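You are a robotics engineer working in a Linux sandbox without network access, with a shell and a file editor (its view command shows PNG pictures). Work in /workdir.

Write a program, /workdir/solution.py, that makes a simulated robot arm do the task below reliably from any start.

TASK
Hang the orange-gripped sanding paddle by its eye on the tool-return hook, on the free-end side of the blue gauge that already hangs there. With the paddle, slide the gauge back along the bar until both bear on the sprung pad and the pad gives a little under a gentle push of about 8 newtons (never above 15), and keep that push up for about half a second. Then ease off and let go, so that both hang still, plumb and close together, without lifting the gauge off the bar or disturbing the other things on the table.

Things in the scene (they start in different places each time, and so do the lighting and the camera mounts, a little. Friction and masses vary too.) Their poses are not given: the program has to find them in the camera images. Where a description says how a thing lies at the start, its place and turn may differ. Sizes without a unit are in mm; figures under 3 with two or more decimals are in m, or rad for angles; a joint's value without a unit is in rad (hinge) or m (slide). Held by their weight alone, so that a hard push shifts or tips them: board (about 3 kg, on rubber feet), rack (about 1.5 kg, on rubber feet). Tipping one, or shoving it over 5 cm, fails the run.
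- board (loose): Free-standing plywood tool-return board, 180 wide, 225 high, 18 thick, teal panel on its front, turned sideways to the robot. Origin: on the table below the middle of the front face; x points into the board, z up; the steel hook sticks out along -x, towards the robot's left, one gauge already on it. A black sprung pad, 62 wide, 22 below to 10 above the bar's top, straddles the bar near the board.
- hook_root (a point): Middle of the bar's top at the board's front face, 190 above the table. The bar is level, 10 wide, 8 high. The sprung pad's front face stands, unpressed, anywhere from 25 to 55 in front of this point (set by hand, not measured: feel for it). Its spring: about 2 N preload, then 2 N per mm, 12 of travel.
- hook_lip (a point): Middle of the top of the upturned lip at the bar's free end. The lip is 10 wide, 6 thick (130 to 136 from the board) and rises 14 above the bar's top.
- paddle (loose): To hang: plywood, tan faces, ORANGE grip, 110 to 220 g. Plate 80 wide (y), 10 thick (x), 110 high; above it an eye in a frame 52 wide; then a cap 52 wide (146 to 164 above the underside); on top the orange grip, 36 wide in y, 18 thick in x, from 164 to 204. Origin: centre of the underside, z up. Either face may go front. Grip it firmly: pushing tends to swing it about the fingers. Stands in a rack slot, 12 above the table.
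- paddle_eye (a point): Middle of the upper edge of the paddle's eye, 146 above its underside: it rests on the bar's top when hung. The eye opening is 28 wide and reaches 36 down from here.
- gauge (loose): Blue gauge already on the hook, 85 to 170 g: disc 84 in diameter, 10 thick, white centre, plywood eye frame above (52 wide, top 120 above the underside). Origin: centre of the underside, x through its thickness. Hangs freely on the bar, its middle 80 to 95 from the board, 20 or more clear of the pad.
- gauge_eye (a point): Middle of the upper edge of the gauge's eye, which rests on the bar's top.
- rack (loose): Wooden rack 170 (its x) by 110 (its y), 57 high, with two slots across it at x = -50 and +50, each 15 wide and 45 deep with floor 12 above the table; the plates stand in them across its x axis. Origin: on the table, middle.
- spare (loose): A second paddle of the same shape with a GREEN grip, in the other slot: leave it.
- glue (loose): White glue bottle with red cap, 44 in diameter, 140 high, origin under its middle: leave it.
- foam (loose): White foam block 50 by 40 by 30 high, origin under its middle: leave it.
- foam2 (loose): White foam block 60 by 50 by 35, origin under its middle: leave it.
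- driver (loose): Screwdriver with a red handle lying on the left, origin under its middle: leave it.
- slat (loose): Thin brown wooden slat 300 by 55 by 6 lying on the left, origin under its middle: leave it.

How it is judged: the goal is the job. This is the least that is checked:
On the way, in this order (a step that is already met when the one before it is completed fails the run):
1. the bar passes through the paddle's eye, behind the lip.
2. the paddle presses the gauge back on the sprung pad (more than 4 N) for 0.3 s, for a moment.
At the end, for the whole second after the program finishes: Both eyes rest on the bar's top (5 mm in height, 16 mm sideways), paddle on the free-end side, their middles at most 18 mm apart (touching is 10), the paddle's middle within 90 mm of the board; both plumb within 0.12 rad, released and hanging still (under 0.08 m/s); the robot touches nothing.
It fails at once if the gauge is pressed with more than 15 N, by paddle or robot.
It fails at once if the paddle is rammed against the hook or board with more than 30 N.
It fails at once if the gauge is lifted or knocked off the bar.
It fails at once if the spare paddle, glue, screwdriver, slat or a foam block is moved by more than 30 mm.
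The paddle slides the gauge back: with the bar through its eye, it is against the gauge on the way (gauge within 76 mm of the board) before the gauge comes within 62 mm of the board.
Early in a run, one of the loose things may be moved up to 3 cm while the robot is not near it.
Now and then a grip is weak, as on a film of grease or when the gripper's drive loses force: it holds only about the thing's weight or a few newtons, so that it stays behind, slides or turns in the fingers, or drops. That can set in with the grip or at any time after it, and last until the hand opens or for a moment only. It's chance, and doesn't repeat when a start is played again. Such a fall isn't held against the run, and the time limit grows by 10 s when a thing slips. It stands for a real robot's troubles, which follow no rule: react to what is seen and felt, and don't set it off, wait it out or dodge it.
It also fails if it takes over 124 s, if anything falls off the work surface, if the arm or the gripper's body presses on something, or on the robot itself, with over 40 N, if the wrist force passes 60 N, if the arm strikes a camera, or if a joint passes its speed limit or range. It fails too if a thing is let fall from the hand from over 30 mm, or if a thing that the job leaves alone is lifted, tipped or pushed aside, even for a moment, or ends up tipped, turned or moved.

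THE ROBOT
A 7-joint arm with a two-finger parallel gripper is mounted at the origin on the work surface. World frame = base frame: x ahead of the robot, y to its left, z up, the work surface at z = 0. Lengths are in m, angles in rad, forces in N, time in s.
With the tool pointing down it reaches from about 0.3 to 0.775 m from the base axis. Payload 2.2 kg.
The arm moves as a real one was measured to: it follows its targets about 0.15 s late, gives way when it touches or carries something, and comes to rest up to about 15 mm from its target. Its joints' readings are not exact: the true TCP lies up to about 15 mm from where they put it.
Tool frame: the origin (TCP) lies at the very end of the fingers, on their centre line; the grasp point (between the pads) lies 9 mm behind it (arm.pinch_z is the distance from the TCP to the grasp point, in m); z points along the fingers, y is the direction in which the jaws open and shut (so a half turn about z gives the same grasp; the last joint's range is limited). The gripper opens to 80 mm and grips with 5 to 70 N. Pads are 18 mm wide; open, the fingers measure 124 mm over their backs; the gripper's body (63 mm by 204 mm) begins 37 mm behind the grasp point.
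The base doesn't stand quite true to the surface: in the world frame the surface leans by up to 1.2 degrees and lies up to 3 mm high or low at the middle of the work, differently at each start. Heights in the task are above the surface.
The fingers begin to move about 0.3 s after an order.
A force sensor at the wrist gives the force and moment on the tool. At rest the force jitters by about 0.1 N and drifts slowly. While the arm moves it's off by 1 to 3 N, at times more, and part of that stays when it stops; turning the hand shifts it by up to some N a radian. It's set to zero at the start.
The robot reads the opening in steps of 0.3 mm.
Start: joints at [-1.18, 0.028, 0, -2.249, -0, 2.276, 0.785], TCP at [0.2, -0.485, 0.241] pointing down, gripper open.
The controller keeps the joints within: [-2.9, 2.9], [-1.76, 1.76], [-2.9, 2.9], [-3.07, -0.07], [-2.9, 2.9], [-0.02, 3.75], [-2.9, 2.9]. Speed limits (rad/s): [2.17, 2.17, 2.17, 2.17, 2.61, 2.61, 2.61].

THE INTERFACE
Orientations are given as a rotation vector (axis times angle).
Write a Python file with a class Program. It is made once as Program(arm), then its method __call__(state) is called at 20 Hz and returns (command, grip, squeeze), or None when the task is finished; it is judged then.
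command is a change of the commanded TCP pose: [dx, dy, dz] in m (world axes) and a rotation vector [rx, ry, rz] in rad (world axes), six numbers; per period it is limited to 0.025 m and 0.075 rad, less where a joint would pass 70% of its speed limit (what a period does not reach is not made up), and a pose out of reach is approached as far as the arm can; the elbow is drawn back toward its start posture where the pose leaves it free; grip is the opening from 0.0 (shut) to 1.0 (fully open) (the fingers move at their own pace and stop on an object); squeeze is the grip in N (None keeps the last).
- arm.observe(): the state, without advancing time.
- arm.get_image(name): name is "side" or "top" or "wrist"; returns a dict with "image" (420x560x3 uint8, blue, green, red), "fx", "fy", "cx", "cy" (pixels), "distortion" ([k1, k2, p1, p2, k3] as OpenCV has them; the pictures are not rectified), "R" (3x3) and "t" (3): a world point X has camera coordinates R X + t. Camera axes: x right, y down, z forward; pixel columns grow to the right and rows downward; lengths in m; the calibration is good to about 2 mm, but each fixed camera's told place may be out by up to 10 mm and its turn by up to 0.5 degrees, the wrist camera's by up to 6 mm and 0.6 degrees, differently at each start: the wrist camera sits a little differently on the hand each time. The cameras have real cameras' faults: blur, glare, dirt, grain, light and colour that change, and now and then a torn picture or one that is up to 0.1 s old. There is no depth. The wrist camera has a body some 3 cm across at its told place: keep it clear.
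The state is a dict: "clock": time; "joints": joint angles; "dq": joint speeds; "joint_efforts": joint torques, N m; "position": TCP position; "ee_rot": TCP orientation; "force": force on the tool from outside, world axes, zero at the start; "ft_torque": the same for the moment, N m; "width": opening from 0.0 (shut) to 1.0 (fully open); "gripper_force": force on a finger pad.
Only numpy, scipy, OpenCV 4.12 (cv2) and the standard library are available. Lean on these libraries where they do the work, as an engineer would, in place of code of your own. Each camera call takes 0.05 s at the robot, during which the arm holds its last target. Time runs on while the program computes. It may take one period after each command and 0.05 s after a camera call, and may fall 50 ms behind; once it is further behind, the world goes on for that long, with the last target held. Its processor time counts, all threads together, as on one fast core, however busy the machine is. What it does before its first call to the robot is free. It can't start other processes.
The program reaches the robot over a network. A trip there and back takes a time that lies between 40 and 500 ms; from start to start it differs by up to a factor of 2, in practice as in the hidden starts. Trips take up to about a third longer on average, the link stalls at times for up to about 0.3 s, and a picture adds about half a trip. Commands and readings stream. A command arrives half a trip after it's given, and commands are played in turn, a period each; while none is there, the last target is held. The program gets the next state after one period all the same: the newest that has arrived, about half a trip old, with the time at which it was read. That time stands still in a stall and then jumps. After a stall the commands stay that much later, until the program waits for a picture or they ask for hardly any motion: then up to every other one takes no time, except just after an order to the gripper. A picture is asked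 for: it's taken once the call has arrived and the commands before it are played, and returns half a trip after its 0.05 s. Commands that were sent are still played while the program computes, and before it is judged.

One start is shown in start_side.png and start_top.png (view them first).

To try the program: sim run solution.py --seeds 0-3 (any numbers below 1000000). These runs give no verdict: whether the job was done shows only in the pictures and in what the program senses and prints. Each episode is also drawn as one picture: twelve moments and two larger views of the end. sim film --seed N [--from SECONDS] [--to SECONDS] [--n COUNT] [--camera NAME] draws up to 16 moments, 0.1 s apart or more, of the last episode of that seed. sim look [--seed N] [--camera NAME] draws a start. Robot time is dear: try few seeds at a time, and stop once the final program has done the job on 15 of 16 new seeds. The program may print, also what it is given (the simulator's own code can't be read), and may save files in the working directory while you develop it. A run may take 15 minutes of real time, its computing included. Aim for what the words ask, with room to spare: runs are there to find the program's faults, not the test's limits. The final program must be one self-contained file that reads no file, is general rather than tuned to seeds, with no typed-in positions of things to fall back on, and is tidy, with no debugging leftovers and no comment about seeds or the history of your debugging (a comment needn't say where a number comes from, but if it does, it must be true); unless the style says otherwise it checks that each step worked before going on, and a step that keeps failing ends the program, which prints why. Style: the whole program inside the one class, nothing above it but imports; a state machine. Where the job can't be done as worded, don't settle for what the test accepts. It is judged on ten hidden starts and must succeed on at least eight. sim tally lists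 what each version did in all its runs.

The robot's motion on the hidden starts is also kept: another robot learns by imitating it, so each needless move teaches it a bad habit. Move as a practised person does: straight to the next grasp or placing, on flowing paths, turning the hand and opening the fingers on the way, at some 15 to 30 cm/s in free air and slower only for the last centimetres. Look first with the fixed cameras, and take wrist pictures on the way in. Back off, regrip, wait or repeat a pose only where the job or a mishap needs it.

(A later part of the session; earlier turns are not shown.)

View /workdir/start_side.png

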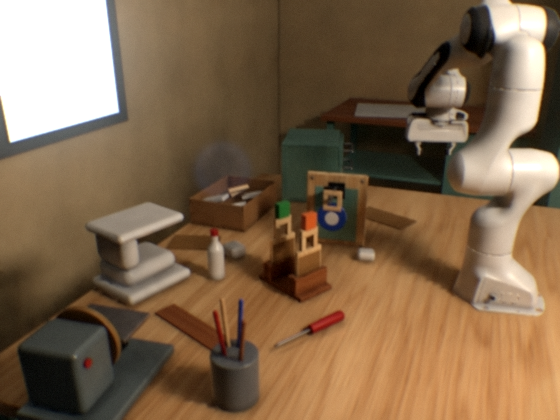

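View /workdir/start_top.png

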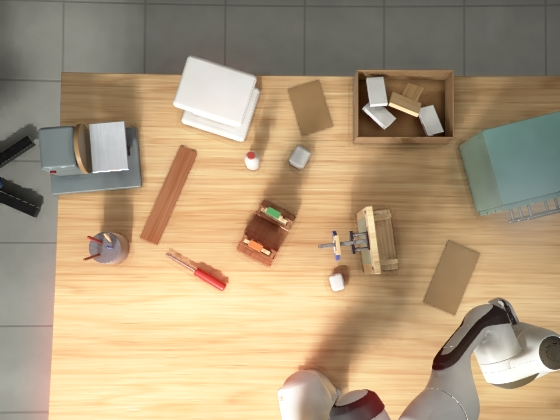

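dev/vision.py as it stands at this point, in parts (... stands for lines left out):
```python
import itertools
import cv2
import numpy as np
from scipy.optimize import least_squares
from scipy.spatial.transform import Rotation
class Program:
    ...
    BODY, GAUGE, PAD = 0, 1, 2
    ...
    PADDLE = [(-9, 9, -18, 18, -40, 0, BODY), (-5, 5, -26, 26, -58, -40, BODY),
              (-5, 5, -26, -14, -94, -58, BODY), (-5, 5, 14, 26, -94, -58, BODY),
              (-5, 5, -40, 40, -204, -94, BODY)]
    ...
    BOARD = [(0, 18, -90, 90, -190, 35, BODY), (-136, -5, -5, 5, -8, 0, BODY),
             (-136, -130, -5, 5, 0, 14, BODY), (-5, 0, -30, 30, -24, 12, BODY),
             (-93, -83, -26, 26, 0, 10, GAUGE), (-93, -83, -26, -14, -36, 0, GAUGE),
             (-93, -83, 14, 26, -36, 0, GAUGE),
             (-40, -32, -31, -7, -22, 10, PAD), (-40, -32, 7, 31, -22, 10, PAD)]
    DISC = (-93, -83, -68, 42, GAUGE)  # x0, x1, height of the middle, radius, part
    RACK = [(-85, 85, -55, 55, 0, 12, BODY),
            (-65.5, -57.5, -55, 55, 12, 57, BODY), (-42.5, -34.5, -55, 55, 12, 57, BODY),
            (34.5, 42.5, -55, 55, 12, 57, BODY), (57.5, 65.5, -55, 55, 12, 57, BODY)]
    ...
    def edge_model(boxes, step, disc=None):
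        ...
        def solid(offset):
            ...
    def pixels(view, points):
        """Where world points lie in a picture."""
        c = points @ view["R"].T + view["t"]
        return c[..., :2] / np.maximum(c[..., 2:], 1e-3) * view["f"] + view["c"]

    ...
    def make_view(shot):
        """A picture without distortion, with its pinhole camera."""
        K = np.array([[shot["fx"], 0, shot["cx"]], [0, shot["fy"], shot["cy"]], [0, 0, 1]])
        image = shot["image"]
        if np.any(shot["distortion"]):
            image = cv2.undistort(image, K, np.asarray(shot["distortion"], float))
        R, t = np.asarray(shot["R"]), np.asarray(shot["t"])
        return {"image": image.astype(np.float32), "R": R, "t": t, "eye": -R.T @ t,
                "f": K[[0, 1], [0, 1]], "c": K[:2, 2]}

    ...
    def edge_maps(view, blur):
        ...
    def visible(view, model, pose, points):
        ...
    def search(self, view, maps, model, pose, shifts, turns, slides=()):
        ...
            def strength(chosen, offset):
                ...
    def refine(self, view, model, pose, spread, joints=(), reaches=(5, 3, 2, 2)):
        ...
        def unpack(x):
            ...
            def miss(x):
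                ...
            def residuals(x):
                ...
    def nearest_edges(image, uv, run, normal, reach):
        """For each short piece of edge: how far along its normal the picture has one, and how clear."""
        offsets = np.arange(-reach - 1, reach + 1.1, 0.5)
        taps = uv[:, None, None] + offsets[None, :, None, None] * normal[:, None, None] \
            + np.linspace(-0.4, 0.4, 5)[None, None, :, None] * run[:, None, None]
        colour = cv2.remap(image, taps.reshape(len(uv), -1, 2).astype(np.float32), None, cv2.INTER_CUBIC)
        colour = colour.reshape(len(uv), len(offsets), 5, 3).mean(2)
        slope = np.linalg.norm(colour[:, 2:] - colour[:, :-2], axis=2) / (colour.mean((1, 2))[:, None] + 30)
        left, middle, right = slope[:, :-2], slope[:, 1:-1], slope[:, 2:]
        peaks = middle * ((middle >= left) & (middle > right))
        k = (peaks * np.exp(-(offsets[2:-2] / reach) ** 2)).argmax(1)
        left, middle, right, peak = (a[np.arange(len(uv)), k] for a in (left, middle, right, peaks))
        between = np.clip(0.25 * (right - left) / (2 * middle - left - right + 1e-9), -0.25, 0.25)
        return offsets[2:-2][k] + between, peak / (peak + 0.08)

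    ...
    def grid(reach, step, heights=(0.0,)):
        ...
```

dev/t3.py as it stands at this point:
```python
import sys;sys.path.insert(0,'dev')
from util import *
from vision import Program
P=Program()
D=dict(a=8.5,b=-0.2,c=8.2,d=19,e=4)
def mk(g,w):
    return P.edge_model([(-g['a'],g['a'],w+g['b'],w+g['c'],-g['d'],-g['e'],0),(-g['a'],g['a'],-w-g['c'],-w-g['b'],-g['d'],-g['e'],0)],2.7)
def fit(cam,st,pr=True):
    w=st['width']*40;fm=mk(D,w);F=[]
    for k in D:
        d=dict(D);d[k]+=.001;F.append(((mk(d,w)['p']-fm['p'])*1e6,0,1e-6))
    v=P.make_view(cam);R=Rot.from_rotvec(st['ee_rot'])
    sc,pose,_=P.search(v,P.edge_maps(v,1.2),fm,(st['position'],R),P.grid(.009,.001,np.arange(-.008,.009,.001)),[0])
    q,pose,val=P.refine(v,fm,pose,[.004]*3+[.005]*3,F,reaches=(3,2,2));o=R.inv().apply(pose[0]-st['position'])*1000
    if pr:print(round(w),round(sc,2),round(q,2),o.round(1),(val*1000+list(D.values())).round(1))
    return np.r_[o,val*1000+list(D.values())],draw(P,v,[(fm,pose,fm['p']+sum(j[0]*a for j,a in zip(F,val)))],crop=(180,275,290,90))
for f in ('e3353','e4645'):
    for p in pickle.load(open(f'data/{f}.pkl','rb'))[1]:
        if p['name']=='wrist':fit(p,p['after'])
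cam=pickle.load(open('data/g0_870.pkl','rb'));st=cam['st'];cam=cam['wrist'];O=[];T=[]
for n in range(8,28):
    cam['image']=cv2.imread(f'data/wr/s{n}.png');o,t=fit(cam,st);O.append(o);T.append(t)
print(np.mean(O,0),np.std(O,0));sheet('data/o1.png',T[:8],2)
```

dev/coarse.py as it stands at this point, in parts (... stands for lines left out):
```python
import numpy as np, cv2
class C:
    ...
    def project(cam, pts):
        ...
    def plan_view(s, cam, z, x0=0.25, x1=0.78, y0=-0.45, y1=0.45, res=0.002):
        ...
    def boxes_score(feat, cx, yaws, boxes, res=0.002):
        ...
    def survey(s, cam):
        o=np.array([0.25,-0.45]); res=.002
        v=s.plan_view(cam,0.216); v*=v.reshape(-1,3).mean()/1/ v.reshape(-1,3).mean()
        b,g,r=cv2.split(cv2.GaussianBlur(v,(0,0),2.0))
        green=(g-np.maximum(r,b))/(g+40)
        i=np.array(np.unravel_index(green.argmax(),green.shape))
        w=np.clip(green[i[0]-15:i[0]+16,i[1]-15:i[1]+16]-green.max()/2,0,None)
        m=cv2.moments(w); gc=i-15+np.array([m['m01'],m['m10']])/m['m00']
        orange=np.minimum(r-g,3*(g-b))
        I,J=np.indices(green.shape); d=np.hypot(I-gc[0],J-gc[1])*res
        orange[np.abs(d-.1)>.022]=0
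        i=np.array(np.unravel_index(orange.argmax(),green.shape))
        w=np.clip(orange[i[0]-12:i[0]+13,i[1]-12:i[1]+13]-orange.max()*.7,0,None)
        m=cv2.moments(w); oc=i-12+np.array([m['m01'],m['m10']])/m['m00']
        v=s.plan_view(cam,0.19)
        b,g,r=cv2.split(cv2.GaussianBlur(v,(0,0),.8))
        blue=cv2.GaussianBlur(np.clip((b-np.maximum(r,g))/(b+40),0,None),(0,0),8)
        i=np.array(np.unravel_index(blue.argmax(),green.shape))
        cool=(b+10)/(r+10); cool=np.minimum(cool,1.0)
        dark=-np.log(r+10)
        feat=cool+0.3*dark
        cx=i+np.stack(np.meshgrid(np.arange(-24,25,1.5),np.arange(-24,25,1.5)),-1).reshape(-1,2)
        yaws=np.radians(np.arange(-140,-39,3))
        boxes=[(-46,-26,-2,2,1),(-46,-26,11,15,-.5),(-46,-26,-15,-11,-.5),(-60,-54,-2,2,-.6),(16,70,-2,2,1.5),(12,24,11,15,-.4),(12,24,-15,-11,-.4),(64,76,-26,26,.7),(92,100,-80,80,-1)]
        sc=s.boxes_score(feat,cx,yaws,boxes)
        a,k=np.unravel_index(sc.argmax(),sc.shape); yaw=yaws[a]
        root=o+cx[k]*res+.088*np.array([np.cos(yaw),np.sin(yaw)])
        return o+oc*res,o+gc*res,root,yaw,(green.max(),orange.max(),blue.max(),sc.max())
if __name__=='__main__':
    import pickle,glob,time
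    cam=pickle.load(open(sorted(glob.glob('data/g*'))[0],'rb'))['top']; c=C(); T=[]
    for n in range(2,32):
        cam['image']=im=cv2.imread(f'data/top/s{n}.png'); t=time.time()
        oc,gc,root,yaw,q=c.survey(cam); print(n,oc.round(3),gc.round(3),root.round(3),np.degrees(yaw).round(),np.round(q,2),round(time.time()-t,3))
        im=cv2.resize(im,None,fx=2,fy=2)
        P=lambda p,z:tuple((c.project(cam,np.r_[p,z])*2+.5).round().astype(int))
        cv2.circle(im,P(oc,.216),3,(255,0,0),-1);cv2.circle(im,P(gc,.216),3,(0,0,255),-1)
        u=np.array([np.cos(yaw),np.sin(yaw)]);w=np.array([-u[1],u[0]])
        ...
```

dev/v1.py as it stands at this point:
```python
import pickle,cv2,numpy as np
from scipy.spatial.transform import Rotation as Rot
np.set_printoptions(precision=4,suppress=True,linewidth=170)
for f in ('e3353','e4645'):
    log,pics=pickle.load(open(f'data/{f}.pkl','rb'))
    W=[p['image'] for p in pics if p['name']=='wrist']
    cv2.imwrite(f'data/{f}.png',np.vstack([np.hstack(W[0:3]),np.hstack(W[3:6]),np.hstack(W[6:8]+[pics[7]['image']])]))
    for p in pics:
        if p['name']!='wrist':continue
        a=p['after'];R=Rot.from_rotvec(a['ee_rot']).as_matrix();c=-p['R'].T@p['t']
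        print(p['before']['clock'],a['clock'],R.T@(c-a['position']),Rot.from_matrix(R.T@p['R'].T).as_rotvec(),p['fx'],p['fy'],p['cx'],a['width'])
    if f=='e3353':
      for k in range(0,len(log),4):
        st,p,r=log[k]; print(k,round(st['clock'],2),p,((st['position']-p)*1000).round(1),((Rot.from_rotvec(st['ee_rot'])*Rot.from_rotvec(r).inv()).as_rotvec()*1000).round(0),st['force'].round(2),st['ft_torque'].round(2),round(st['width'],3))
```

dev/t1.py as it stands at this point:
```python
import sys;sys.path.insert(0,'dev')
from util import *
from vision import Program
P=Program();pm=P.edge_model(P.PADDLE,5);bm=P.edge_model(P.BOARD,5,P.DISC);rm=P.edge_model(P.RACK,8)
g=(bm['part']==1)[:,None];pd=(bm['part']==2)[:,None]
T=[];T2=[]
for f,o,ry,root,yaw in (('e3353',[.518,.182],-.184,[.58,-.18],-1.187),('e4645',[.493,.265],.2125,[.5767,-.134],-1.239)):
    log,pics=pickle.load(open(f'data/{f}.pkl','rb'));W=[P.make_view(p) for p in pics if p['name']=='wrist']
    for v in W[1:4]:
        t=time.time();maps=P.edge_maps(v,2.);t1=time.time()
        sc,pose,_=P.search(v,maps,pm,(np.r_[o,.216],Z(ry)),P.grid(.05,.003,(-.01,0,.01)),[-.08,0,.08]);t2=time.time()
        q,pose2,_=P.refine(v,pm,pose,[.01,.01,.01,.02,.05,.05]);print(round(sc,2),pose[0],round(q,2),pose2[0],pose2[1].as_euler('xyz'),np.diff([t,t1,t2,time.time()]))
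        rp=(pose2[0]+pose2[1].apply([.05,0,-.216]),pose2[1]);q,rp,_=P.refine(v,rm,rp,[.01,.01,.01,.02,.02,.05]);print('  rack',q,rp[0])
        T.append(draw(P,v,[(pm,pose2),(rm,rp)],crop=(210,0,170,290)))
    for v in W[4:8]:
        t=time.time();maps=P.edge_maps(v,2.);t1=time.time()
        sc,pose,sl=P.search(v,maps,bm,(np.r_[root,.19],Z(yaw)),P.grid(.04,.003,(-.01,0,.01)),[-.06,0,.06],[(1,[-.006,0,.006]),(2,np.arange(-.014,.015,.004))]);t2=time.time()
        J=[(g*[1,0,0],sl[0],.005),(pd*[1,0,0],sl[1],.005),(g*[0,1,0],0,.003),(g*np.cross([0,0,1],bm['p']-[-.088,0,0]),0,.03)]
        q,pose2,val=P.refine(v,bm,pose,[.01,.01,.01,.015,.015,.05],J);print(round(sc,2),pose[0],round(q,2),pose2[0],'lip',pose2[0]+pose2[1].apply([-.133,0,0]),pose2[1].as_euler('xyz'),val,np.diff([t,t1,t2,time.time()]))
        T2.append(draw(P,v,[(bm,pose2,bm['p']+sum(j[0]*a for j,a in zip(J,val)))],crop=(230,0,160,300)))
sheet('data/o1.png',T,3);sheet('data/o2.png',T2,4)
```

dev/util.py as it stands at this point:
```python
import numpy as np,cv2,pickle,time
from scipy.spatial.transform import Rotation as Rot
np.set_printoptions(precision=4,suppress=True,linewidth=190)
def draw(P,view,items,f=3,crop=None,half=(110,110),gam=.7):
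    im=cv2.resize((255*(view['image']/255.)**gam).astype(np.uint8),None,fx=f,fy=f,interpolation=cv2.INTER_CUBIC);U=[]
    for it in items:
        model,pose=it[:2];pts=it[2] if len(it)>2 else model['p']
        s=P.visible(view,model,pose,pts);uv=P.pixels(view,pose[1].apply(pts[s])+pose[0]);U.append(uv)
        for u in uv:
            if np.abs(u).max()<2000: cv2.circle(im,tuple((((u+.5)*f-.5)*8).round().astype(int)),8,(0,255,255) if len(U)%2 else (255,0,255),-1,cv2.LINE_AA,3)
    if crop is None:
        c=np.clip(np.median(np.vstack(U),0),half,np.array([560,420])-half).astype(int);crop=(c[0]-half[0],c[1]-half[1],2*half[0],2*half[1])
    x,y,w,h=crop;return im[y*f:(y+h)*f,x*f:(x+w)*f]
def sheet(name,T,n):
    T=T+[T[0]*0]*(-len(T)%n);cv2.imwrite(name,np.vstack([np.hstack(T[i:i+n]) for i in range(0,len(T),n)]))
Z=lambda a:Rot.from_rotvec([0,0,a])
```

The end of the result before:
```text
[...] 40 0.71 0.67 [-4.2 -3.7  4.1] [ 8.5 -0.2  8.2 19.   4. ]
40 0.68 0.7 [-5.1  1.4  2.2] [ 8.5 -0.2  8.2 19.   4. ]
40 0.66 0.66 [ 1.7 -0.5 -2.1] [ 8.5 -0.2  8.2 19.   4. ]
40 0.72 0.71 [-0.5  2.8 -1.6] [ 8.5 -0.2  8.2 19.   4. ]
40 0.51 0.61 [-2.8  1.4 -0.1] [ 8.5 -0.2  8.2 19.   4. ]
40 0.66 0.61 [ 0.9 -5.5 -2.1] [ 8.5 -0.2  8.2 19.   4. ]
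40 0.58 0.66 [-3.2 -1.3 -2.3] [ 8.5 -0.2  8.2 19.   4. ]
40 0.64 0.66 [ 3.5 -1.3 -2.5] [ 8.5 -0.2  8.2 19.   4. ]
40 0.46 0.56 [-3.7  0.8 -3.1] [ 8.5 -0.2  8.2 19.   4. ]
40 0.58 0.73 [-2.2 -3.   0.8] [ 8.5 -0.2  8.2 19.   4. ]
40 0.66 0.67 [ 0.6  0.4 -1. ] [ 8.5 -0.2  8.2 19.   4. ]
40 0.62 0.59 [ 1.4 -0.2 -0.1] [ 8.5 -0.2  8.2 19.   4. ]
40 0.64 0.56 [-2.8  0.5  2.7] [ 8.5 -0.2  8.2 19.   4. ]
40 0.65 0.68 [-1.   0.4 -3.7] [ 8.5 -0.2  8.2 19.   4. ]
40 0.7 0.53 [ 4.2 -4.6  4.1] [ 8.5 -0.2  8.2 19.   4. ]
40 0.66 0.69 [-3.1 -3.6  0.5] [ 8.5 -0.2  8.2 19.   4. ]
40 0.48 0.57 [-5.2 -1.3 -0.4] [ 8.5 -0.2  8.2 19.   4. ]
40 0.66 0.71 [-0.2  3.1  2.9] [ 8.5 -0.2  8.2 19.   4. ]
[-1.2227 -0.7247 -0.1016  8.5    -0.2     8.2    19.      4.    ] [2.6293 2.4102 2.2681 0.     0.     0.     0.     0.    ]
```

```bash
cd /workdir; cat > dev/vision.py <<'E'
import itertools

import cv2
import numpy as np
from scipy.optimize import least_squares
from scipy.spatial.transform import Rotation


class Program:
    # Shapes are boxes in mm: x0, x1, y0, y1, z0, z1, part, weight of the box's edges in a fit.
    # Sizes that the task does not give were measured in wrist pictures.
    BODY, GAUGE, PAD = 0, 1, 2
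    # The paddle's frame is at the middle of the top of its grip.
    PADDLE = [(-9, 9, -18, 18, -40, 0, BODY, 2), (-5, 5, -26, 26, -58, -40, BODY, 1),
              (-5, 5, -26, -14, -94, -58, BODY, 1), (-5, 5, 14, 26, -94, -58, BODY, 1),
              (-5, 5, -40, 40, -204, -94, BODY, 1)]
    # The rack's frame is that of the paddle in its first slot.
    RACK = [(-35, 135, -55, 55, -216, -204, BODY, 1),
            (-15.5, -7.5, -55, 55, -204, -159, BODY, 0.3), (7.5, 15.5, -55, 55, -204, -159, BODY, 0.3),
            (84.5, 92.5, -55, 55, -204, -159, BODY, 0.3), (107.5, 115.5, -55, 55, -204, -159, BODY, 0.3)]
    # The board's frame is at the hook's root. Gauge and pad are drawn at the middle of their range.
    BOARD = [(0, 18, -90, 90, -190, 35, BODY, 0.5), (-4, 0, -25, 25, -20, 10, BODY, 0.5),
             (-136, -4, -5, 5, -8, 0, BODY, 1), (-136, -130, -5, 5, 0, 14, BODY, 2.5),
             (-93, -83, -26, 26, 0, 12, GAUGE, 1.5), (-93, -83, -26, 26, -46, -36, GAUGE, 0.5),
             (-93, -83, -26, -14, -36, 0, GAUGE, 1), (-93, -83, 14, 26, -36, 0, GAUGE, 1),
             (-40, -32, -31, -7, -22, 10, PAD, 1), (-40, -32, 7, 31, -22, 10, PAD, 1)]
    DISC = (-93, -83, -66, 42)  # the gauge's disc: x0, x1, height of its middle, radius

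    def __init__(self, arm):
        cv2.setNumThreads(1)
        second = [(b[0] + 100, b[1] + 100, *b[2:]) for b in self.PADDLE]
        self.rack_model = self.edge_model(self.RACK + self.PADDLE + second, 10)
        self.paddle_model = self.edge_model(self.PADDLE, 5)
        self.racked_model = dict(self.paddle_model)
        self.racked_model["weight"] = self.paddle_model["weight"] * (self.paddle_model["p"][:, 2] > -0.14)
        self.board_model = self.edge_model(self.BOARD, 5, self.DISC)
        self.far_board_model = self.edge_model(self.BOARD, 11, self.DISC)

    # ------------------------------------------------------------------ finding things

    def colour_spots(self, view, height, colour, count):
        """The places within reach, at a given height, where a colour stands out most."""
        x, y = np.meshgrid(np.arange(0.2, 0.8, 0.003), np.arange(-0.6, 0.6, 0.003))
        places = np.stack([x, y, np.full_like(x, height)], -1)
        plan = cv2.remap(view["image"], self.pixels(view, places).astype(np.float32), None, cv2.INTER_LINEAR)
        plan = cv2.GaussianBlur(plan, (0, 0), 1)
        others = np.delete(plan, colour, 2).max(2)
        excess = np.maximum((plan[..., colour] - others) / (plan[..., colour] + 40), 0)
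        excess = cv2.GaussianBlur(excess, (0, 0), 2) - cv2.GaussianBlur(excess, (0, 0), 8)
        excess[(np.hypot(x, y) < 0.3) | (np.hypot(x, y) > 0.78)] = 0
        spots = []
        for _ in range(count):
            spots.append(places.reshape(-1, 3)[excess.argmax()])
            excess[np.linalg.norm(places - spots[-1], axis=2) < 0.09] = 0
        return spots

    def survey_rack(self, view, maps):
        """The spare's pose, its x axis pointing to the other slot, from the top camera."""
        best = (0.0, None)
        for spot in self.colour_spots(view, 0.216, 1, 2):
            score, pose, _ = self.search(view, maps, self.rack_model, (spot, Rotation.identity()),
                                         self.grid(0.006, 0.003), np.radians(np.arange(0, 360, 4)))
            best = max(best, (score, pose), key=lambda b: b[0])
            if score > 0.3:
                break
        return best

    def survey_board(self, view, maps):
        """The board's pose from the top camera, starting from the blue of the gauge."""
        best = (0.0, None)
        slides = [(self.GAUGE, (-0.005, 0, 0.005)), (self.PAD, np.linspace(-0.012, 0.012, 5))]
        for spot in self.colour_spots(view, 0.14, 0, 3):
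            for yaw in np.radians(np.arange(-130, -45, 4)):
                rot = Rotation.from_rotvec([0, 0, yaw])
                pose = (spot + rot.apply([0.088, 0, 0.05]), rot)
                shifts = rot.apply(self.grid(0.051, 0.003))
                shifts = shifts[np.abs(shifts @ rot.apply([1, 0, 0])) < 0.016]
                score, pose, _ = self.search(view, maps, self.far_board_model, pose, shifts, [0], slides)
                best = max(best, (score, pose), key=lambda b: b[0])
            if best[0] > 0.3:
                break
        return best

    def find_paddle(self, view, model, guess, reach, leans=(0.0,), turns=(-0.08, 0, 0.08)):
        """The paddle's pose near a guess in a wrist picture, and the share of its edges found."""
        maps = self.edge_maps(view, 2.0)
        shifts = self.grid(reach, 0.003, self.ray(view, guess[0]) * np.array([[-0.012], [0], [0.012]]))
        tries = [self.search(view, maps, model, (guess[0], guess[1] * Rotation.from_rotvec([0, lean, 0])),
                             shifts, turns) for lean in leans]
        pose = max(tries, key=lambda t: t[0])[1]
        fits = [self.refine(view, model, (pose[0] + depth * self.ray(view, pose[0]), pose[1]),
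                            (0.01, 0.01, 0.01, 0.03, 0.06, 0.06)) for depth in (-0.005, 0.005)]
        return max(fits, key=lambda f: f[0])[:2]

    def find_hook(self, view, guess, reach, gauge=(-0.007, 0.008), pad=(-0.015, 0.015)):
        """The board's pose near a guess in a wrist picture: (share of edges found, pose, slides).

        gauge and pad bound how far these two lie along the bar from where the model has them.
        """
        model = self.board_model
        ray = self.ray(view, guess[0] + guess[1].apply([-0.09, 0, 0]))
        bounds = ((self.GAUGE, gauge), (self.PAD, pad))
        pose = guess
        if reach > 0.01:
            slides = [(part, np.arange(lo + 0.001, hi + 0.001, 0.004)) for part, (lo, hi) in bounds]
            shifts = self.grid(reach, 0.004, ray * np.array([[-0.012], [0], [0.012]]))
            pose = self.search(view, self.edge_maps(view, 2.2), self.far_board_model, pose, shifts,
                               (-0.06, 0, 0.06), slides)[1]
        maps = self.edge_maps(view, 1.2)
        slides = [(part, np.arange(lo, hi + 0.001, 0.0015)) for part, (lo, hi) in bounds]
        level = self.grid(0.009, 0.0015)
        level = pose[1].apply(level[np.abs(level[:, 1]) < 0.005])
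        tries = [self.search(view, maps, model, pose, level + depth * ray, (-0.025, 0, 0.025), slides)
                 for depth in np.arange(-0.012, 0.013, 0.004)]
        fits = []
        for _, start, slid in sorted(tries, key=lambda t: -t[0])[:3]:
            placed = self.slide_parts(model, zip((self.GAUGE, self.PAD), slid))
            on_gauge, on_pad = ((placed["part"] == part)[:, None] for part in (self.GAUGE, self.PAD))
            arm = placed["p"] - [slid[0] - 0.088, 0, 0]
            joints = [(on_gauge * [1, 0, 0], 0.003), (on_pad * [1, 0, 0], 0.003), (on_gauge * [0, 1, 0], 0.002),
                      (on_gauge * np.cross([0, 0, 1], arm), 0.02)]
            found, fit, values = self.refine(view, placed, start, (0.01, 0.01, 0.01, 0.015, 0.015, 0.03), joints)
            fits.append((found, fit, slid + values[:2]))
        return max(fits, key=lambda f: f[0])

    def find_fingers(self, view, hand, opening):
        """Where the fingertips show the TCP to be in a wrist picture, and the share of edges found."""
        half = opening * 500
        model = self.edge_model([(-8.5, 8.5, half - 0.2, half + 8.2, -19, -4, self.BODY, 1),
                                 (-8.5, 8.5, -half - 8.2, 0.2 - half, -19, -4, self.BODY, 1)], 2.7)
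        shifts = self.grid(0.008, 0.001, np.outer(np.arange(-0.007, 0.008, 0.001), [0, 0, 1]))
        pose = self.search(view, self.edge_maps(view, 1.2), model, hand, shifts, [0])[1]
        found, pose, _ = self.refine(view, model, pose, (0.004,) * 3 + (0.005,) * 3, reaches=(3, 2, 2))
        return found, pose[0]

    # ------------------------------------------------------------------ fitting shapes to pictures

    def edge_model(self, boxes, step, disc=None):
        """Points along a shape's edges, each with its direction and its two faces' normals."""
        boxes = np.array(boxes, float)
        low, high, axes = boxes[:, 0:6:2], boxes[:, 1:6:2], np.eye(3)
        rows = []
        for lo, hi, tags in zip(low, high, boxes[:, 6:]):
            for a, s, t in itertools.product(range(3), (-1, 1), (-1, 1)):
                n, m = s * axes[a - 1], t * axes[a - 2]
                count = max(1, round((hi[a] - lo[a]) / step))
                middle = (lo + hi) / 2 + (n + m) * (hi - lo) / 2
                for u in (np.arange(count) + 0.5) / count - 0.5:
                    rows.append([*(middle + u * (hi - lo) * axes[a]), *axes[a], *n, *m, *tags])
        if disc:
            x0, x1, z, radius = disc
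            for a in np.arange(0, 2 * np.pi, step / radius):
                c, s = np.cos(a), np.sin(a)
                for x, side in ((x0, -1), (x1, 1)):
                    rows.append([x, radius * c, z + radius * s, 0, -s, c, side, 0, 0, 0, c, s, self.GAUGE, 0.7])
        rows = np.array(rows)
        p, n, m = rows[:, :3], rows[:, 6:9], rows[:, 9:12]

        def solid(offset):
            q = (p + 0.2 * offset)[:, None]
            return ((q > low) & (q < high)).all(2).any(1)

        rows = rows[solid(n + m) | ~(solid(n - m) | solid(m - n))]  # flush seams are no edges
        return {"p": rows[:, :3] / 1000, "d": rows[:, 3:6], "n": rows[:, 6:9], "m": rows[:, 9:12],
                "part": rows[:, 12], "weight": rows[:, 13], "step": step / 1000,
                "low": low / 1000, "high": high / 1000, "box_part": boxes[:, 6]}

    @staticmethod
    def slide_parts(model, slides):
        """A copy of a model with some parts moved along its x axis."""
        model = dict(model)
        for part, offset in slides:
            for key, tags in (("p", "part"), ("low", "box_part"), ("high", "box_part")):
                model[key] = model[key] + np.outer(model[tags] == part, [offset, 0, 0])
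        return model

    @staticmethod
    def make_view(shot):
        """A picture without distortion, with its pinhole camera."""
        K = np.array([[shot["fx"], 0, shot["cx"]], [0, shot["fy"], shot["cy"]], [0, 0, 1]])
        image = shot["image"]
        if np.any(shot["distortion"]):
            image = cv2.undistort(image, K, np.asarray(shot["distortion"], float))
        R, t = np.asarray(shot["R"]), np.asarray(shot["t"])
        return {"image": image.astype(np.float32), "R": R, "t": t, "f": K[[0, 1], [0, 1]], "c": K[:2, 2],
                "maps": {}}

    @staticmethod
    def pixels(view, points):
        """Where world points lie in a picture."""
        c = points @ view["R"].T + view["t"]
        return c[..., :2] / np.maximum(c[..., 2:], 1e-3) * view["f"] + view["c"]

    @staticmethod
    def ray(view, point):
        """The unit vector from the camera to a point."""
        ray = point + view["R"].T @ view["t"]
        return ray / np.linalg.norm(ray)

    @staticmethod
    def grid(reach, step, layers=((0, 0, 0),)):
        """Level shifts within a circle, repeated about each of some offsets."""
        side = np.arange(-round(reach / step), round(reach / step) + 1) * step
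        shifts = np.stack(np.meshgrid(side, side, 0), -1).reshape(-1, 3)
        shifts = shifts[np.linalg.norm(shifts, axis=1) <= reach + step / 2]
        return np.vstack([shifts + layer for layer in layers])

    @staticmethod
    def edge_maps(view, blur):
        """Edge strength, 0 to 1, for each of eight edge directions; colour counts more than shade."""
        if blur not in view["maps"]:
            log = cv2.log(cv2.GaussianBlur(view["image"], (0, 0), blur) + 15)
            log = cv2.transform(log, np.float32([[0.33, 0.33, 0.33], [0, -1.5, 1.5], [1.5, -1.5, 0]]) * blur / 8)
            gx, gy = cv2.Sobel(log, -1, 1, 0), cv2.Sobel(log, -1, 0, 1)
            xx, xy, yy = (cv2.transform(a * b, np.ones((1, 3))) for a, b in ((gx, gx), (gx, gy), (gy, gy)))
            floor = 0.02 + 2 * float(np.median(np.sqrt(xx[::4, ::4] + yy[::4, ::4])))
            maps = np.empty((8, *xx.shape), np.float32)
            for k in range(4):
                c, s = float(np.cos(k * np.pi / 8)), float(np.sin(k * np.pi / 8))
                along = np.abs(c * c * xx + 2 * c * s * xy + s * s * yy)
                lead = np.sqrt(np.abs(xx + yy - along)) - np.sqrt(along)
                lead /= np.abs(lead) + floor
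                maps[k], maps[k + 4] = np.maximum(lead, 0), np.maximum(-lead, 0)
            maps[:, [0, -1]] = maps[:, :, [0, -1]] = 0.1  # what is out of the picture counts as plain
            view["maps"][blur] = maps
        return view["maps"][blur]

    @staticmethod
    def edge_weights(view, model, pose):
        """How much each edge point counts: less if foreshortened, nothing if hidden by the shape."""
        ray = pose[1].inv().apply(-view["R"].T @ view["t"] - pose[0]) - model["p"]
        unit = ray / np.linalg.norm(ray, axis=1, keepdims=True)
        facing = np.sort([(unit * model["n"]).sum(1), (unit * model["m"]).sum(1)], axis=0)
        seen = (facing[1] > 0) & ((facing[0] < 0) | (facing[0] > 0.15))
        start, ray = model["p"][seen, None], ray[seen, None] + 1e-9
        a, b = (model["low"] + 2e-4 - start) / ray, (model["high"] - 2e-4 - start) / ray
        enter, leave = np.minimum(a, b).max(2), np.maximum(a, b).min(2)
        seen[seen] = ~((enter < leave) & (leave > 0)).any(1)
        return seen * model["weight"] * np.hypot(*facing)

    def search(self, view, maps, model, pose, shifts, turns, slides=()):
        """The best of a grid of shifts and turns about the vertical: (score, pose, slides).

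        slides lists (part, offsets): parts that may lie at several places along the model's x axis.
        """
        best = (-1.0, pose, [])
        size = np.array(maps.shape[:0:-1]) - 1
        moved = (shifts @ view["R"].T).astype(np.float32)
        for turn in turns:
            rot = Rotation.from_rotvec([0, 0, turn]) * pose[1]
            weight = self.edge_weights(view, model, (pose[0], rot))
            seen = weight > 0.1
            world, part, weight = rot.apply(model["p"][seen]) + pose[0], model["part"][seen], weight[seen]
            weight = (weight / weight.sum()).astype(np.float32)
            run = self.pixels(view, world + 1e-3 * rot.apply(model["d"][seen])) - self.pixels(view, world)
            layer = np.round(np.arctan2(run[:, 1], run[:, 0]) * 8 / np.pi).astype(np.int32) % 8

            def strength(chosen, offset):
                c = (world[chosen] + rot.apply([offset, 0, 0])) @ view["R"].T + view["t"]
                x, y, z = (c[None, :, i].astype(np.float32) + moved[:, i, None] for i in range(3))
                u, v = (np.clip(a / z * float(view["f"][i]) + float(view["c"][i] + 0.5), 0,
                                float(size[i])).astype(np.int32) for i, a in enumerate((x, y)))
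                return maps[layer[chosen], v, u] @ weight[chosen]

            tables = [np.array([strength(part == p, o) for o in offsets]) for p, offsets in slides]
            score = strength(~np.isin(part, [p for p, _ in slides]), 0) + sum(t.max(0) for t in tables)
            k = score.argmax()
            if score[k] > best[0]:
                slid = [offsets[table[:, k].argmax()] for (_, offsets), table in zip(slides, tables)]
                best = (float(score[k]), (pose[0] + shifts[k], rot), np.array(slid))
        return best

    def refine(self, view, model, pose, spread, joints=(), reaches=(5, 3, 2, 2)):
        """Fit a model to the edges near it: (share of edges found, pose, joint values).

        spread is how far the pose may be out: world x, y, z, then turns about the model's axes.
        joints lists (motion of each point per unit, spread) for parts that can move.
        """
        fields = np.array([j[0] for j in joints]).reshape(len(joints), len(model["p"]), 3)
        spread = np.r_[spread, [j[1] for j in joints]]
        image = cv2.GaussianBlur(view["image"], (0, 0), 0.7)
        size = np.array(image.shape[1::-1])

        def place(x):
            x = x * spread
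            now = (pose[0] + x[:3], pose[1] * Rotation.from_rotvec(x[3:6]))
            return now, now[1].apply(model["p"] + np.tensordot(x[6:], fields, 1)) + now[0]

        x = np.zeros(len(spread))
        for reach in reaches:
            now, world = place(x)
            uv = self.pixels(view, world)
            weight = self.edge_weights(view, model, now) * ((uv > 6) & (uv < size - 6)).all(1)
            seen = weight > 0.1
            if seen.sum() < 12:
                return 0.0, pose, np.zeros(len(joints))
            uv, weight = uv[seen], weight[seen]
            run = self.pixels(view, world[seen] + model["step"] * now[1].apply(model["d"][seen])) - uv
            normal = run[:, ::-1] * [1, -1] / np.linalg.norm(run, axis=1, keepdims=True)
            shift, clarity = self.nearest_edges(image, uv, run, normal, reach)
            goal = uv + shift[:, None] * normal

            def miss(x):
                return ((self.pixels(view, place(x)[1][seen]) - goal) * normal).sum(1)

            def residuals(x):
                error = miss(x) / (0.25 * reach)
                return np.r_[clarity * np.sign(error) * np.sqrt(weight * np.log1p(error ** 2)), x]

            x = least_squares(residuals, x, method="lm", max_nfev=5 * (len(x) + 1), ftol=1e-2).x
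        found = np.average(np.exp(-miss(x) ** 2) * np.minimum(1, 2 * clarity), weights=weight)
        return float(found), place(x)[0], (x * spread)[6:]

    @staticmethod
    def nearest_edges(image, uv, run, normal, reach):
        """For each short piece of edge: how far along its normal the picture has one, and how clear."""
        offsets = np.arange(-reach - 1, reach + 1.1, 0.5)
        taps = (uv[:, None, None] + offsets[None, :, None, None] * normal[:, None, None]
                + np.linspace(-0.4, 0.4, 5)[None, None, :, None] * run[:, None, None])
        colour = cv2.remap(image, taps.reshape(len(uv), -1, 2).astype(np.float32), None, cv2.INTER_CUBIC)
        colour = colour.reshape(len(uv), len(offsets), 5, 3).mean(2)
        slope = np.linalg.norm(colour[:, 2:] - colour[:, :-2], axis=2) / (colour.mean((1, 2))[:, None] + 30)
        left, middle, right = slope[:, :-2], slope[:, 1:-1], slope[:, 2:]
        peaks = middle * ((middle >= left) & (middle > right))
        k = (peaks * np.exp(-(offsets[2:-2] / reach) ** 2)).argmax(1)
        left, middle, right, peak = (a[np.arange(len(uv)), k] for a in (left, middle, right, peaks))
        between = np.clip(0.25 * (right - left) / (2 * middle - left - right + 1e-9), -0.25, 0.25)
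        return offsets[2:-2][k] + between, peak / (peak + 0.08)
E
sed -i "s/s=P.visible(view,model,pose,pts)/s=P.edge_weights(view,model,pose)>.1/" dev/util.py
cat > dev/t4.py <<'E'
import sys;sys.path.insert(0,'dev')
from util import *
from vision import Program
P=Program(None);cam=pickle.load(open('data/g0_870.pkl','rb'))['top'];T=[]
for n in range(2,32):
    cam['image']=cv2.imread(f'data/top/s{n}.png');t=time.time();v=P.make_view(cam);m=P.edge_maps(v,1.0)
    a,rp=P.survey_rack(v,m);t1=time.time();b,bp=P.survey_board(v,m)
    print(n,round(a,2),rp[0],np.degrees(rp[1].as_rotvec()[2]).round(),round(b,2),bp[0],np.degrees(bp[1].as_rotvec()[2]).round(),round(t1-t,2),round(time.time()-t1,2))
    T.append(draw(P,v,[(P.rack_model,rp),(P.far_board_model,bp)],f=2,crop=(175,160,280,150),gam=1))
sheet('data/T0.png',T[:15],3);sheet('data/T1.png',T[15:],3)
T2=[]
for f,o,ry,root,yaw in (('e3353',[.518,.182],-.184,[.58,-.18],-1.187),('e4645',[.493,.265],.2125,[.5767,-.134],-1.239)):
    log,pics=pickle.load(open(f'data/{f}.pkl','rb'));W=[P.make_view(p) for p in pics if p['name']=='wrist']
    for v in W[1:4]:
        t=time.time();q,pose=P.find_paddle(v,P.racked_model,(np.r_[o,.216],Z(ry)),.055);print(round(q,2),pose[0],pose[1].as_euler('xyz'),time.time()-t)
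    for v in W[4:8]:
        t=time.time();q,pose,sl=P.find_hook(v,(np.r_[root,.19],Z(yaw)),.05);print(round(q,2),pose[0],'lip',pose[0]+pose[1].apply([-.133,0,0]),pose[1].as_euler('xyz'),sl,time.time()-t)
        T2.append(draw(P,v,[(P.slide_parts(P.board_model,zip((1,2),sl)),pose)],crop=(230,0,160,300)))
sheet('data/o2.png',T2,4)
E
OMP_NUM_THREADS=1 python3 dev/t4.py
```

View /workdir/data/T0.png

View /workdir/data/T1.png

```text
2 0.5 [0.407 0.177 0.216] -24.0 0.43 [ 0.5628 -0.2175  0.19  ] -86.0 0.22 0.13
3 0.53 [0.641 0.165 0.216] 168.0 0.48 [ 0.5842 -0.173   0.19  ] -70.0 0.23 0.23
4 0.57 [0.41  0.342 0.216] 0.0 0.49 [ 0.5721 -0.2923  0.19  ] -86.0 0.2 0.24
5 0.51 [0.38  0.357 0.216] 4.0 0.53 [ 0.5698 -0.0545  0.19  ] -78.0 0.2 0.11
6 0.46 [0.476 0.21  0.216] -16.0 0.43 [ 0.5805 -0.1276  0.19  ] -82.0 0.19 0.12
7 0.55 [0.599 0.288 0.216] -172.0 0.51 [ 0.565  -0.1295  0.19  ] -74.0 0.2 0.23
8 0.54 [0.452 0.186 0.216] -20.0 0.49 [ 0.5248 -0.1197  0.19  ] -66.0 0.19 0.23
9 0.44 [0.479 0.207 0.216] -32.0 0.35 [ 0.593  -0.2966  0.19  ] -62.0 0.19 0.14
10 0.56 [0.485 0.315 0.216] -4.0 0.47 [ 0.5988 -0.1573  0.19  ] -86.0 0.19 0.23
11 0.5 [0.626 0.075 0.216] 160.0 0.4 [ 0.5273 -0.2715  0.19  ] -86.0 0.2 0.24
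12 0.5 [0.497 0.291 0.216] -4.0 0.54 [ 0.5033 -0.1211  0.19  ] -82.0 0.2 0.11
13 0.48 [0.464 0.171 0.216] -20.0 0.42 [ 0.5795 -0.2806  0.19  ] -78.0 0.19 0.13
14 0.46 [0.536 0.306 0.216] 8.0 0.42 [ 0.5915 -0.228   0.19  ] -66.0 0.19 0.14
15 0.46 [0.566 0.225 0.216] 0.0 0.52 [ 0.6108 -0.0915  0.19  ] -86.0 0.19 0.12
16 0.47 [0.533 0.072 0.216] 164.0 0.45 [ 0.5079 -0.1737  0.19  ] -74.0 0.19 0.12
17 0.59 [0.404 0.24  0.216] -16.0 0.47 [ 0.5476 -0.2322  0.19  ] -78.0 0.19 0.24
18 0.49 [0.521 0.165 0.216] 0.0 0.47 [ 0.5864 -0.1665  0.19  ] -86.0 0.19 0.23
19 0.57 [0.479 0.18  0.216] 172.0 0.59 [ 0.4463 -0.0855  0.19  ] -86.0 0.19 0.22
20 0.53 [0.425 0.174 0.216] -24.0 0.42 [ 0.496  -0.1662  0.19  ] -70.0 0.19 0.24
21 0.51 [0.491 0.102 0.216] 4.0 0.52 [ 0.5926 -0.2115  0.19  ] -86.0 0.2 0.13
22 0.47 [0.563 0.162 0.216] 172.0 0.52 [ 0.5362 -0.1552  0.19  ] -66.0 0.2 0.23
23 0.54 [0.452 0.156 0.216] -28.0 0.53 [ 0.5358 -0.2055  0.19  ] -86.0 0.19 0.24
24 0.63 [0.431 0.201 0.216] 0.0 0.51 [ 0.4592 -0.1506  0.19  ] -74.0 0.19 0.23
25 0.5 [0.482 0.267 0.216] 172.0 0.41 [ 0.4685 -0.1921  0.19  ] -74.0 0.19 0.23
26 0.52 [0.497 0.156 0.216] 8.0 0.49 [ 0.5681 -0.2278  0.19  ] -70.0 0.19 0.13
27 0.55 [0.419 0.108 0.216] 0.0 0.53 [ 0.5944 -0.113   0.19  ] -78.0 0.19 0.12
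28 0.55 [0.515 0.3   0.216] 16.0 0.55 [ 0.5845 -0.1847  0.19  ] -86.0 0.19 0.12
29 0.6 [0.353 0.27  0.216] 20.0 0.46 [ 0.5415 -0.3214  0.19  ] -62.0 0.19 0.25
30 0.49 [0.398 0.297 0.216] 28.0 0.51 [ 0.4451 -0.1948  0.19  ] -70.0 0.19 0.12
31 0.46 [0.515 0.366 0.216] -168.0 0.41 [ 0.543  -0.1828  0.19  ] -74.0 0.19 0.23
0.73 [0.52   0.1849 0.2207] [ 0.0001 -0.0316 -0.2188] 0.15845584869384766
0.7 [0.5199 0.185  0.2206] [-0.0001 -0.0325 -0.2204] 0.14265942573547363
0.77 [0.5198 0.1862 0.2217] [ 0.0013 -0.0364 -0.2188] 0.14315176010131836
0.79 [ 0.5715 -0.1753  0.1945] lip [ 0.527  -0.05    0.1923] [ 0.0081 -0.0163 -1.2296] [-0.0046 -0.006 ] 0.44141435623168945
0.65 [ 0.571  -0.1739  0.1941] lip [ 0.5271 -0.0483  0.1917] [ 0.006  -0.0182 -1.2347] [-0.0045 -0.0043] 0.4752769470214844
0.73 [ 0.5731 -0.1754  0.1974] lip [ 0.5288 -0.05    0.1956] [ 0.0148 -0.0135 -1.2309] [-0.0062 -0.0073] 0.5063445568084717
0.79 [ 0.5727 -0.1756  0.1955] lip [ 0.5289 -0.05    0.1941] [ 0.0145 -0.0103 -1.2352] [-0.0061 -0.0073] 0.5355591773986816
0.76 [0.4932 0.2622 0.2244] [-0.0024 -0.0252  0.1762] 0.11791014671325684
0.79 [0.4932 0.2623 0.2249] [-0.0016 -0.0254  0.1772] 0.12397217750549316
0.84 [0.4931 0.2639 0.2262] [-0.0015 -0.0296  0.1783] 0.13601088523864746
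0.87 [ 0.5732 -0.133   0.1951] lip [ 0.5305 -0.0071  0.1951] [ 0.0167  0.0003 -1.2439] [ 0.0012 -0.0155] 0.43802475929260254
0.74 [ 0.5745 -0.1329  0.199 ] lip [ 0.5319 -0.007   0.1988] [ 0.0045 -0.0015 -1.2444] [ 0.0001 -0.003 ] 0.4426441192626953
0.75 [ 0.5743 -0.1329  0.1975] lip [ 0.5316 -0.007   0.1972] [ 0.0129 -0.0025 -1.2439] [0.0001 0.013 ] 0.5239481925964355
0.79 [ 0.5733 -0.1338  0.1957] lip [ 0.5314 -0.0076  0.1967] [ 0.0116  0.0072 -1.2501] [-0.0002  0.0128] 0.5989384651184082
```

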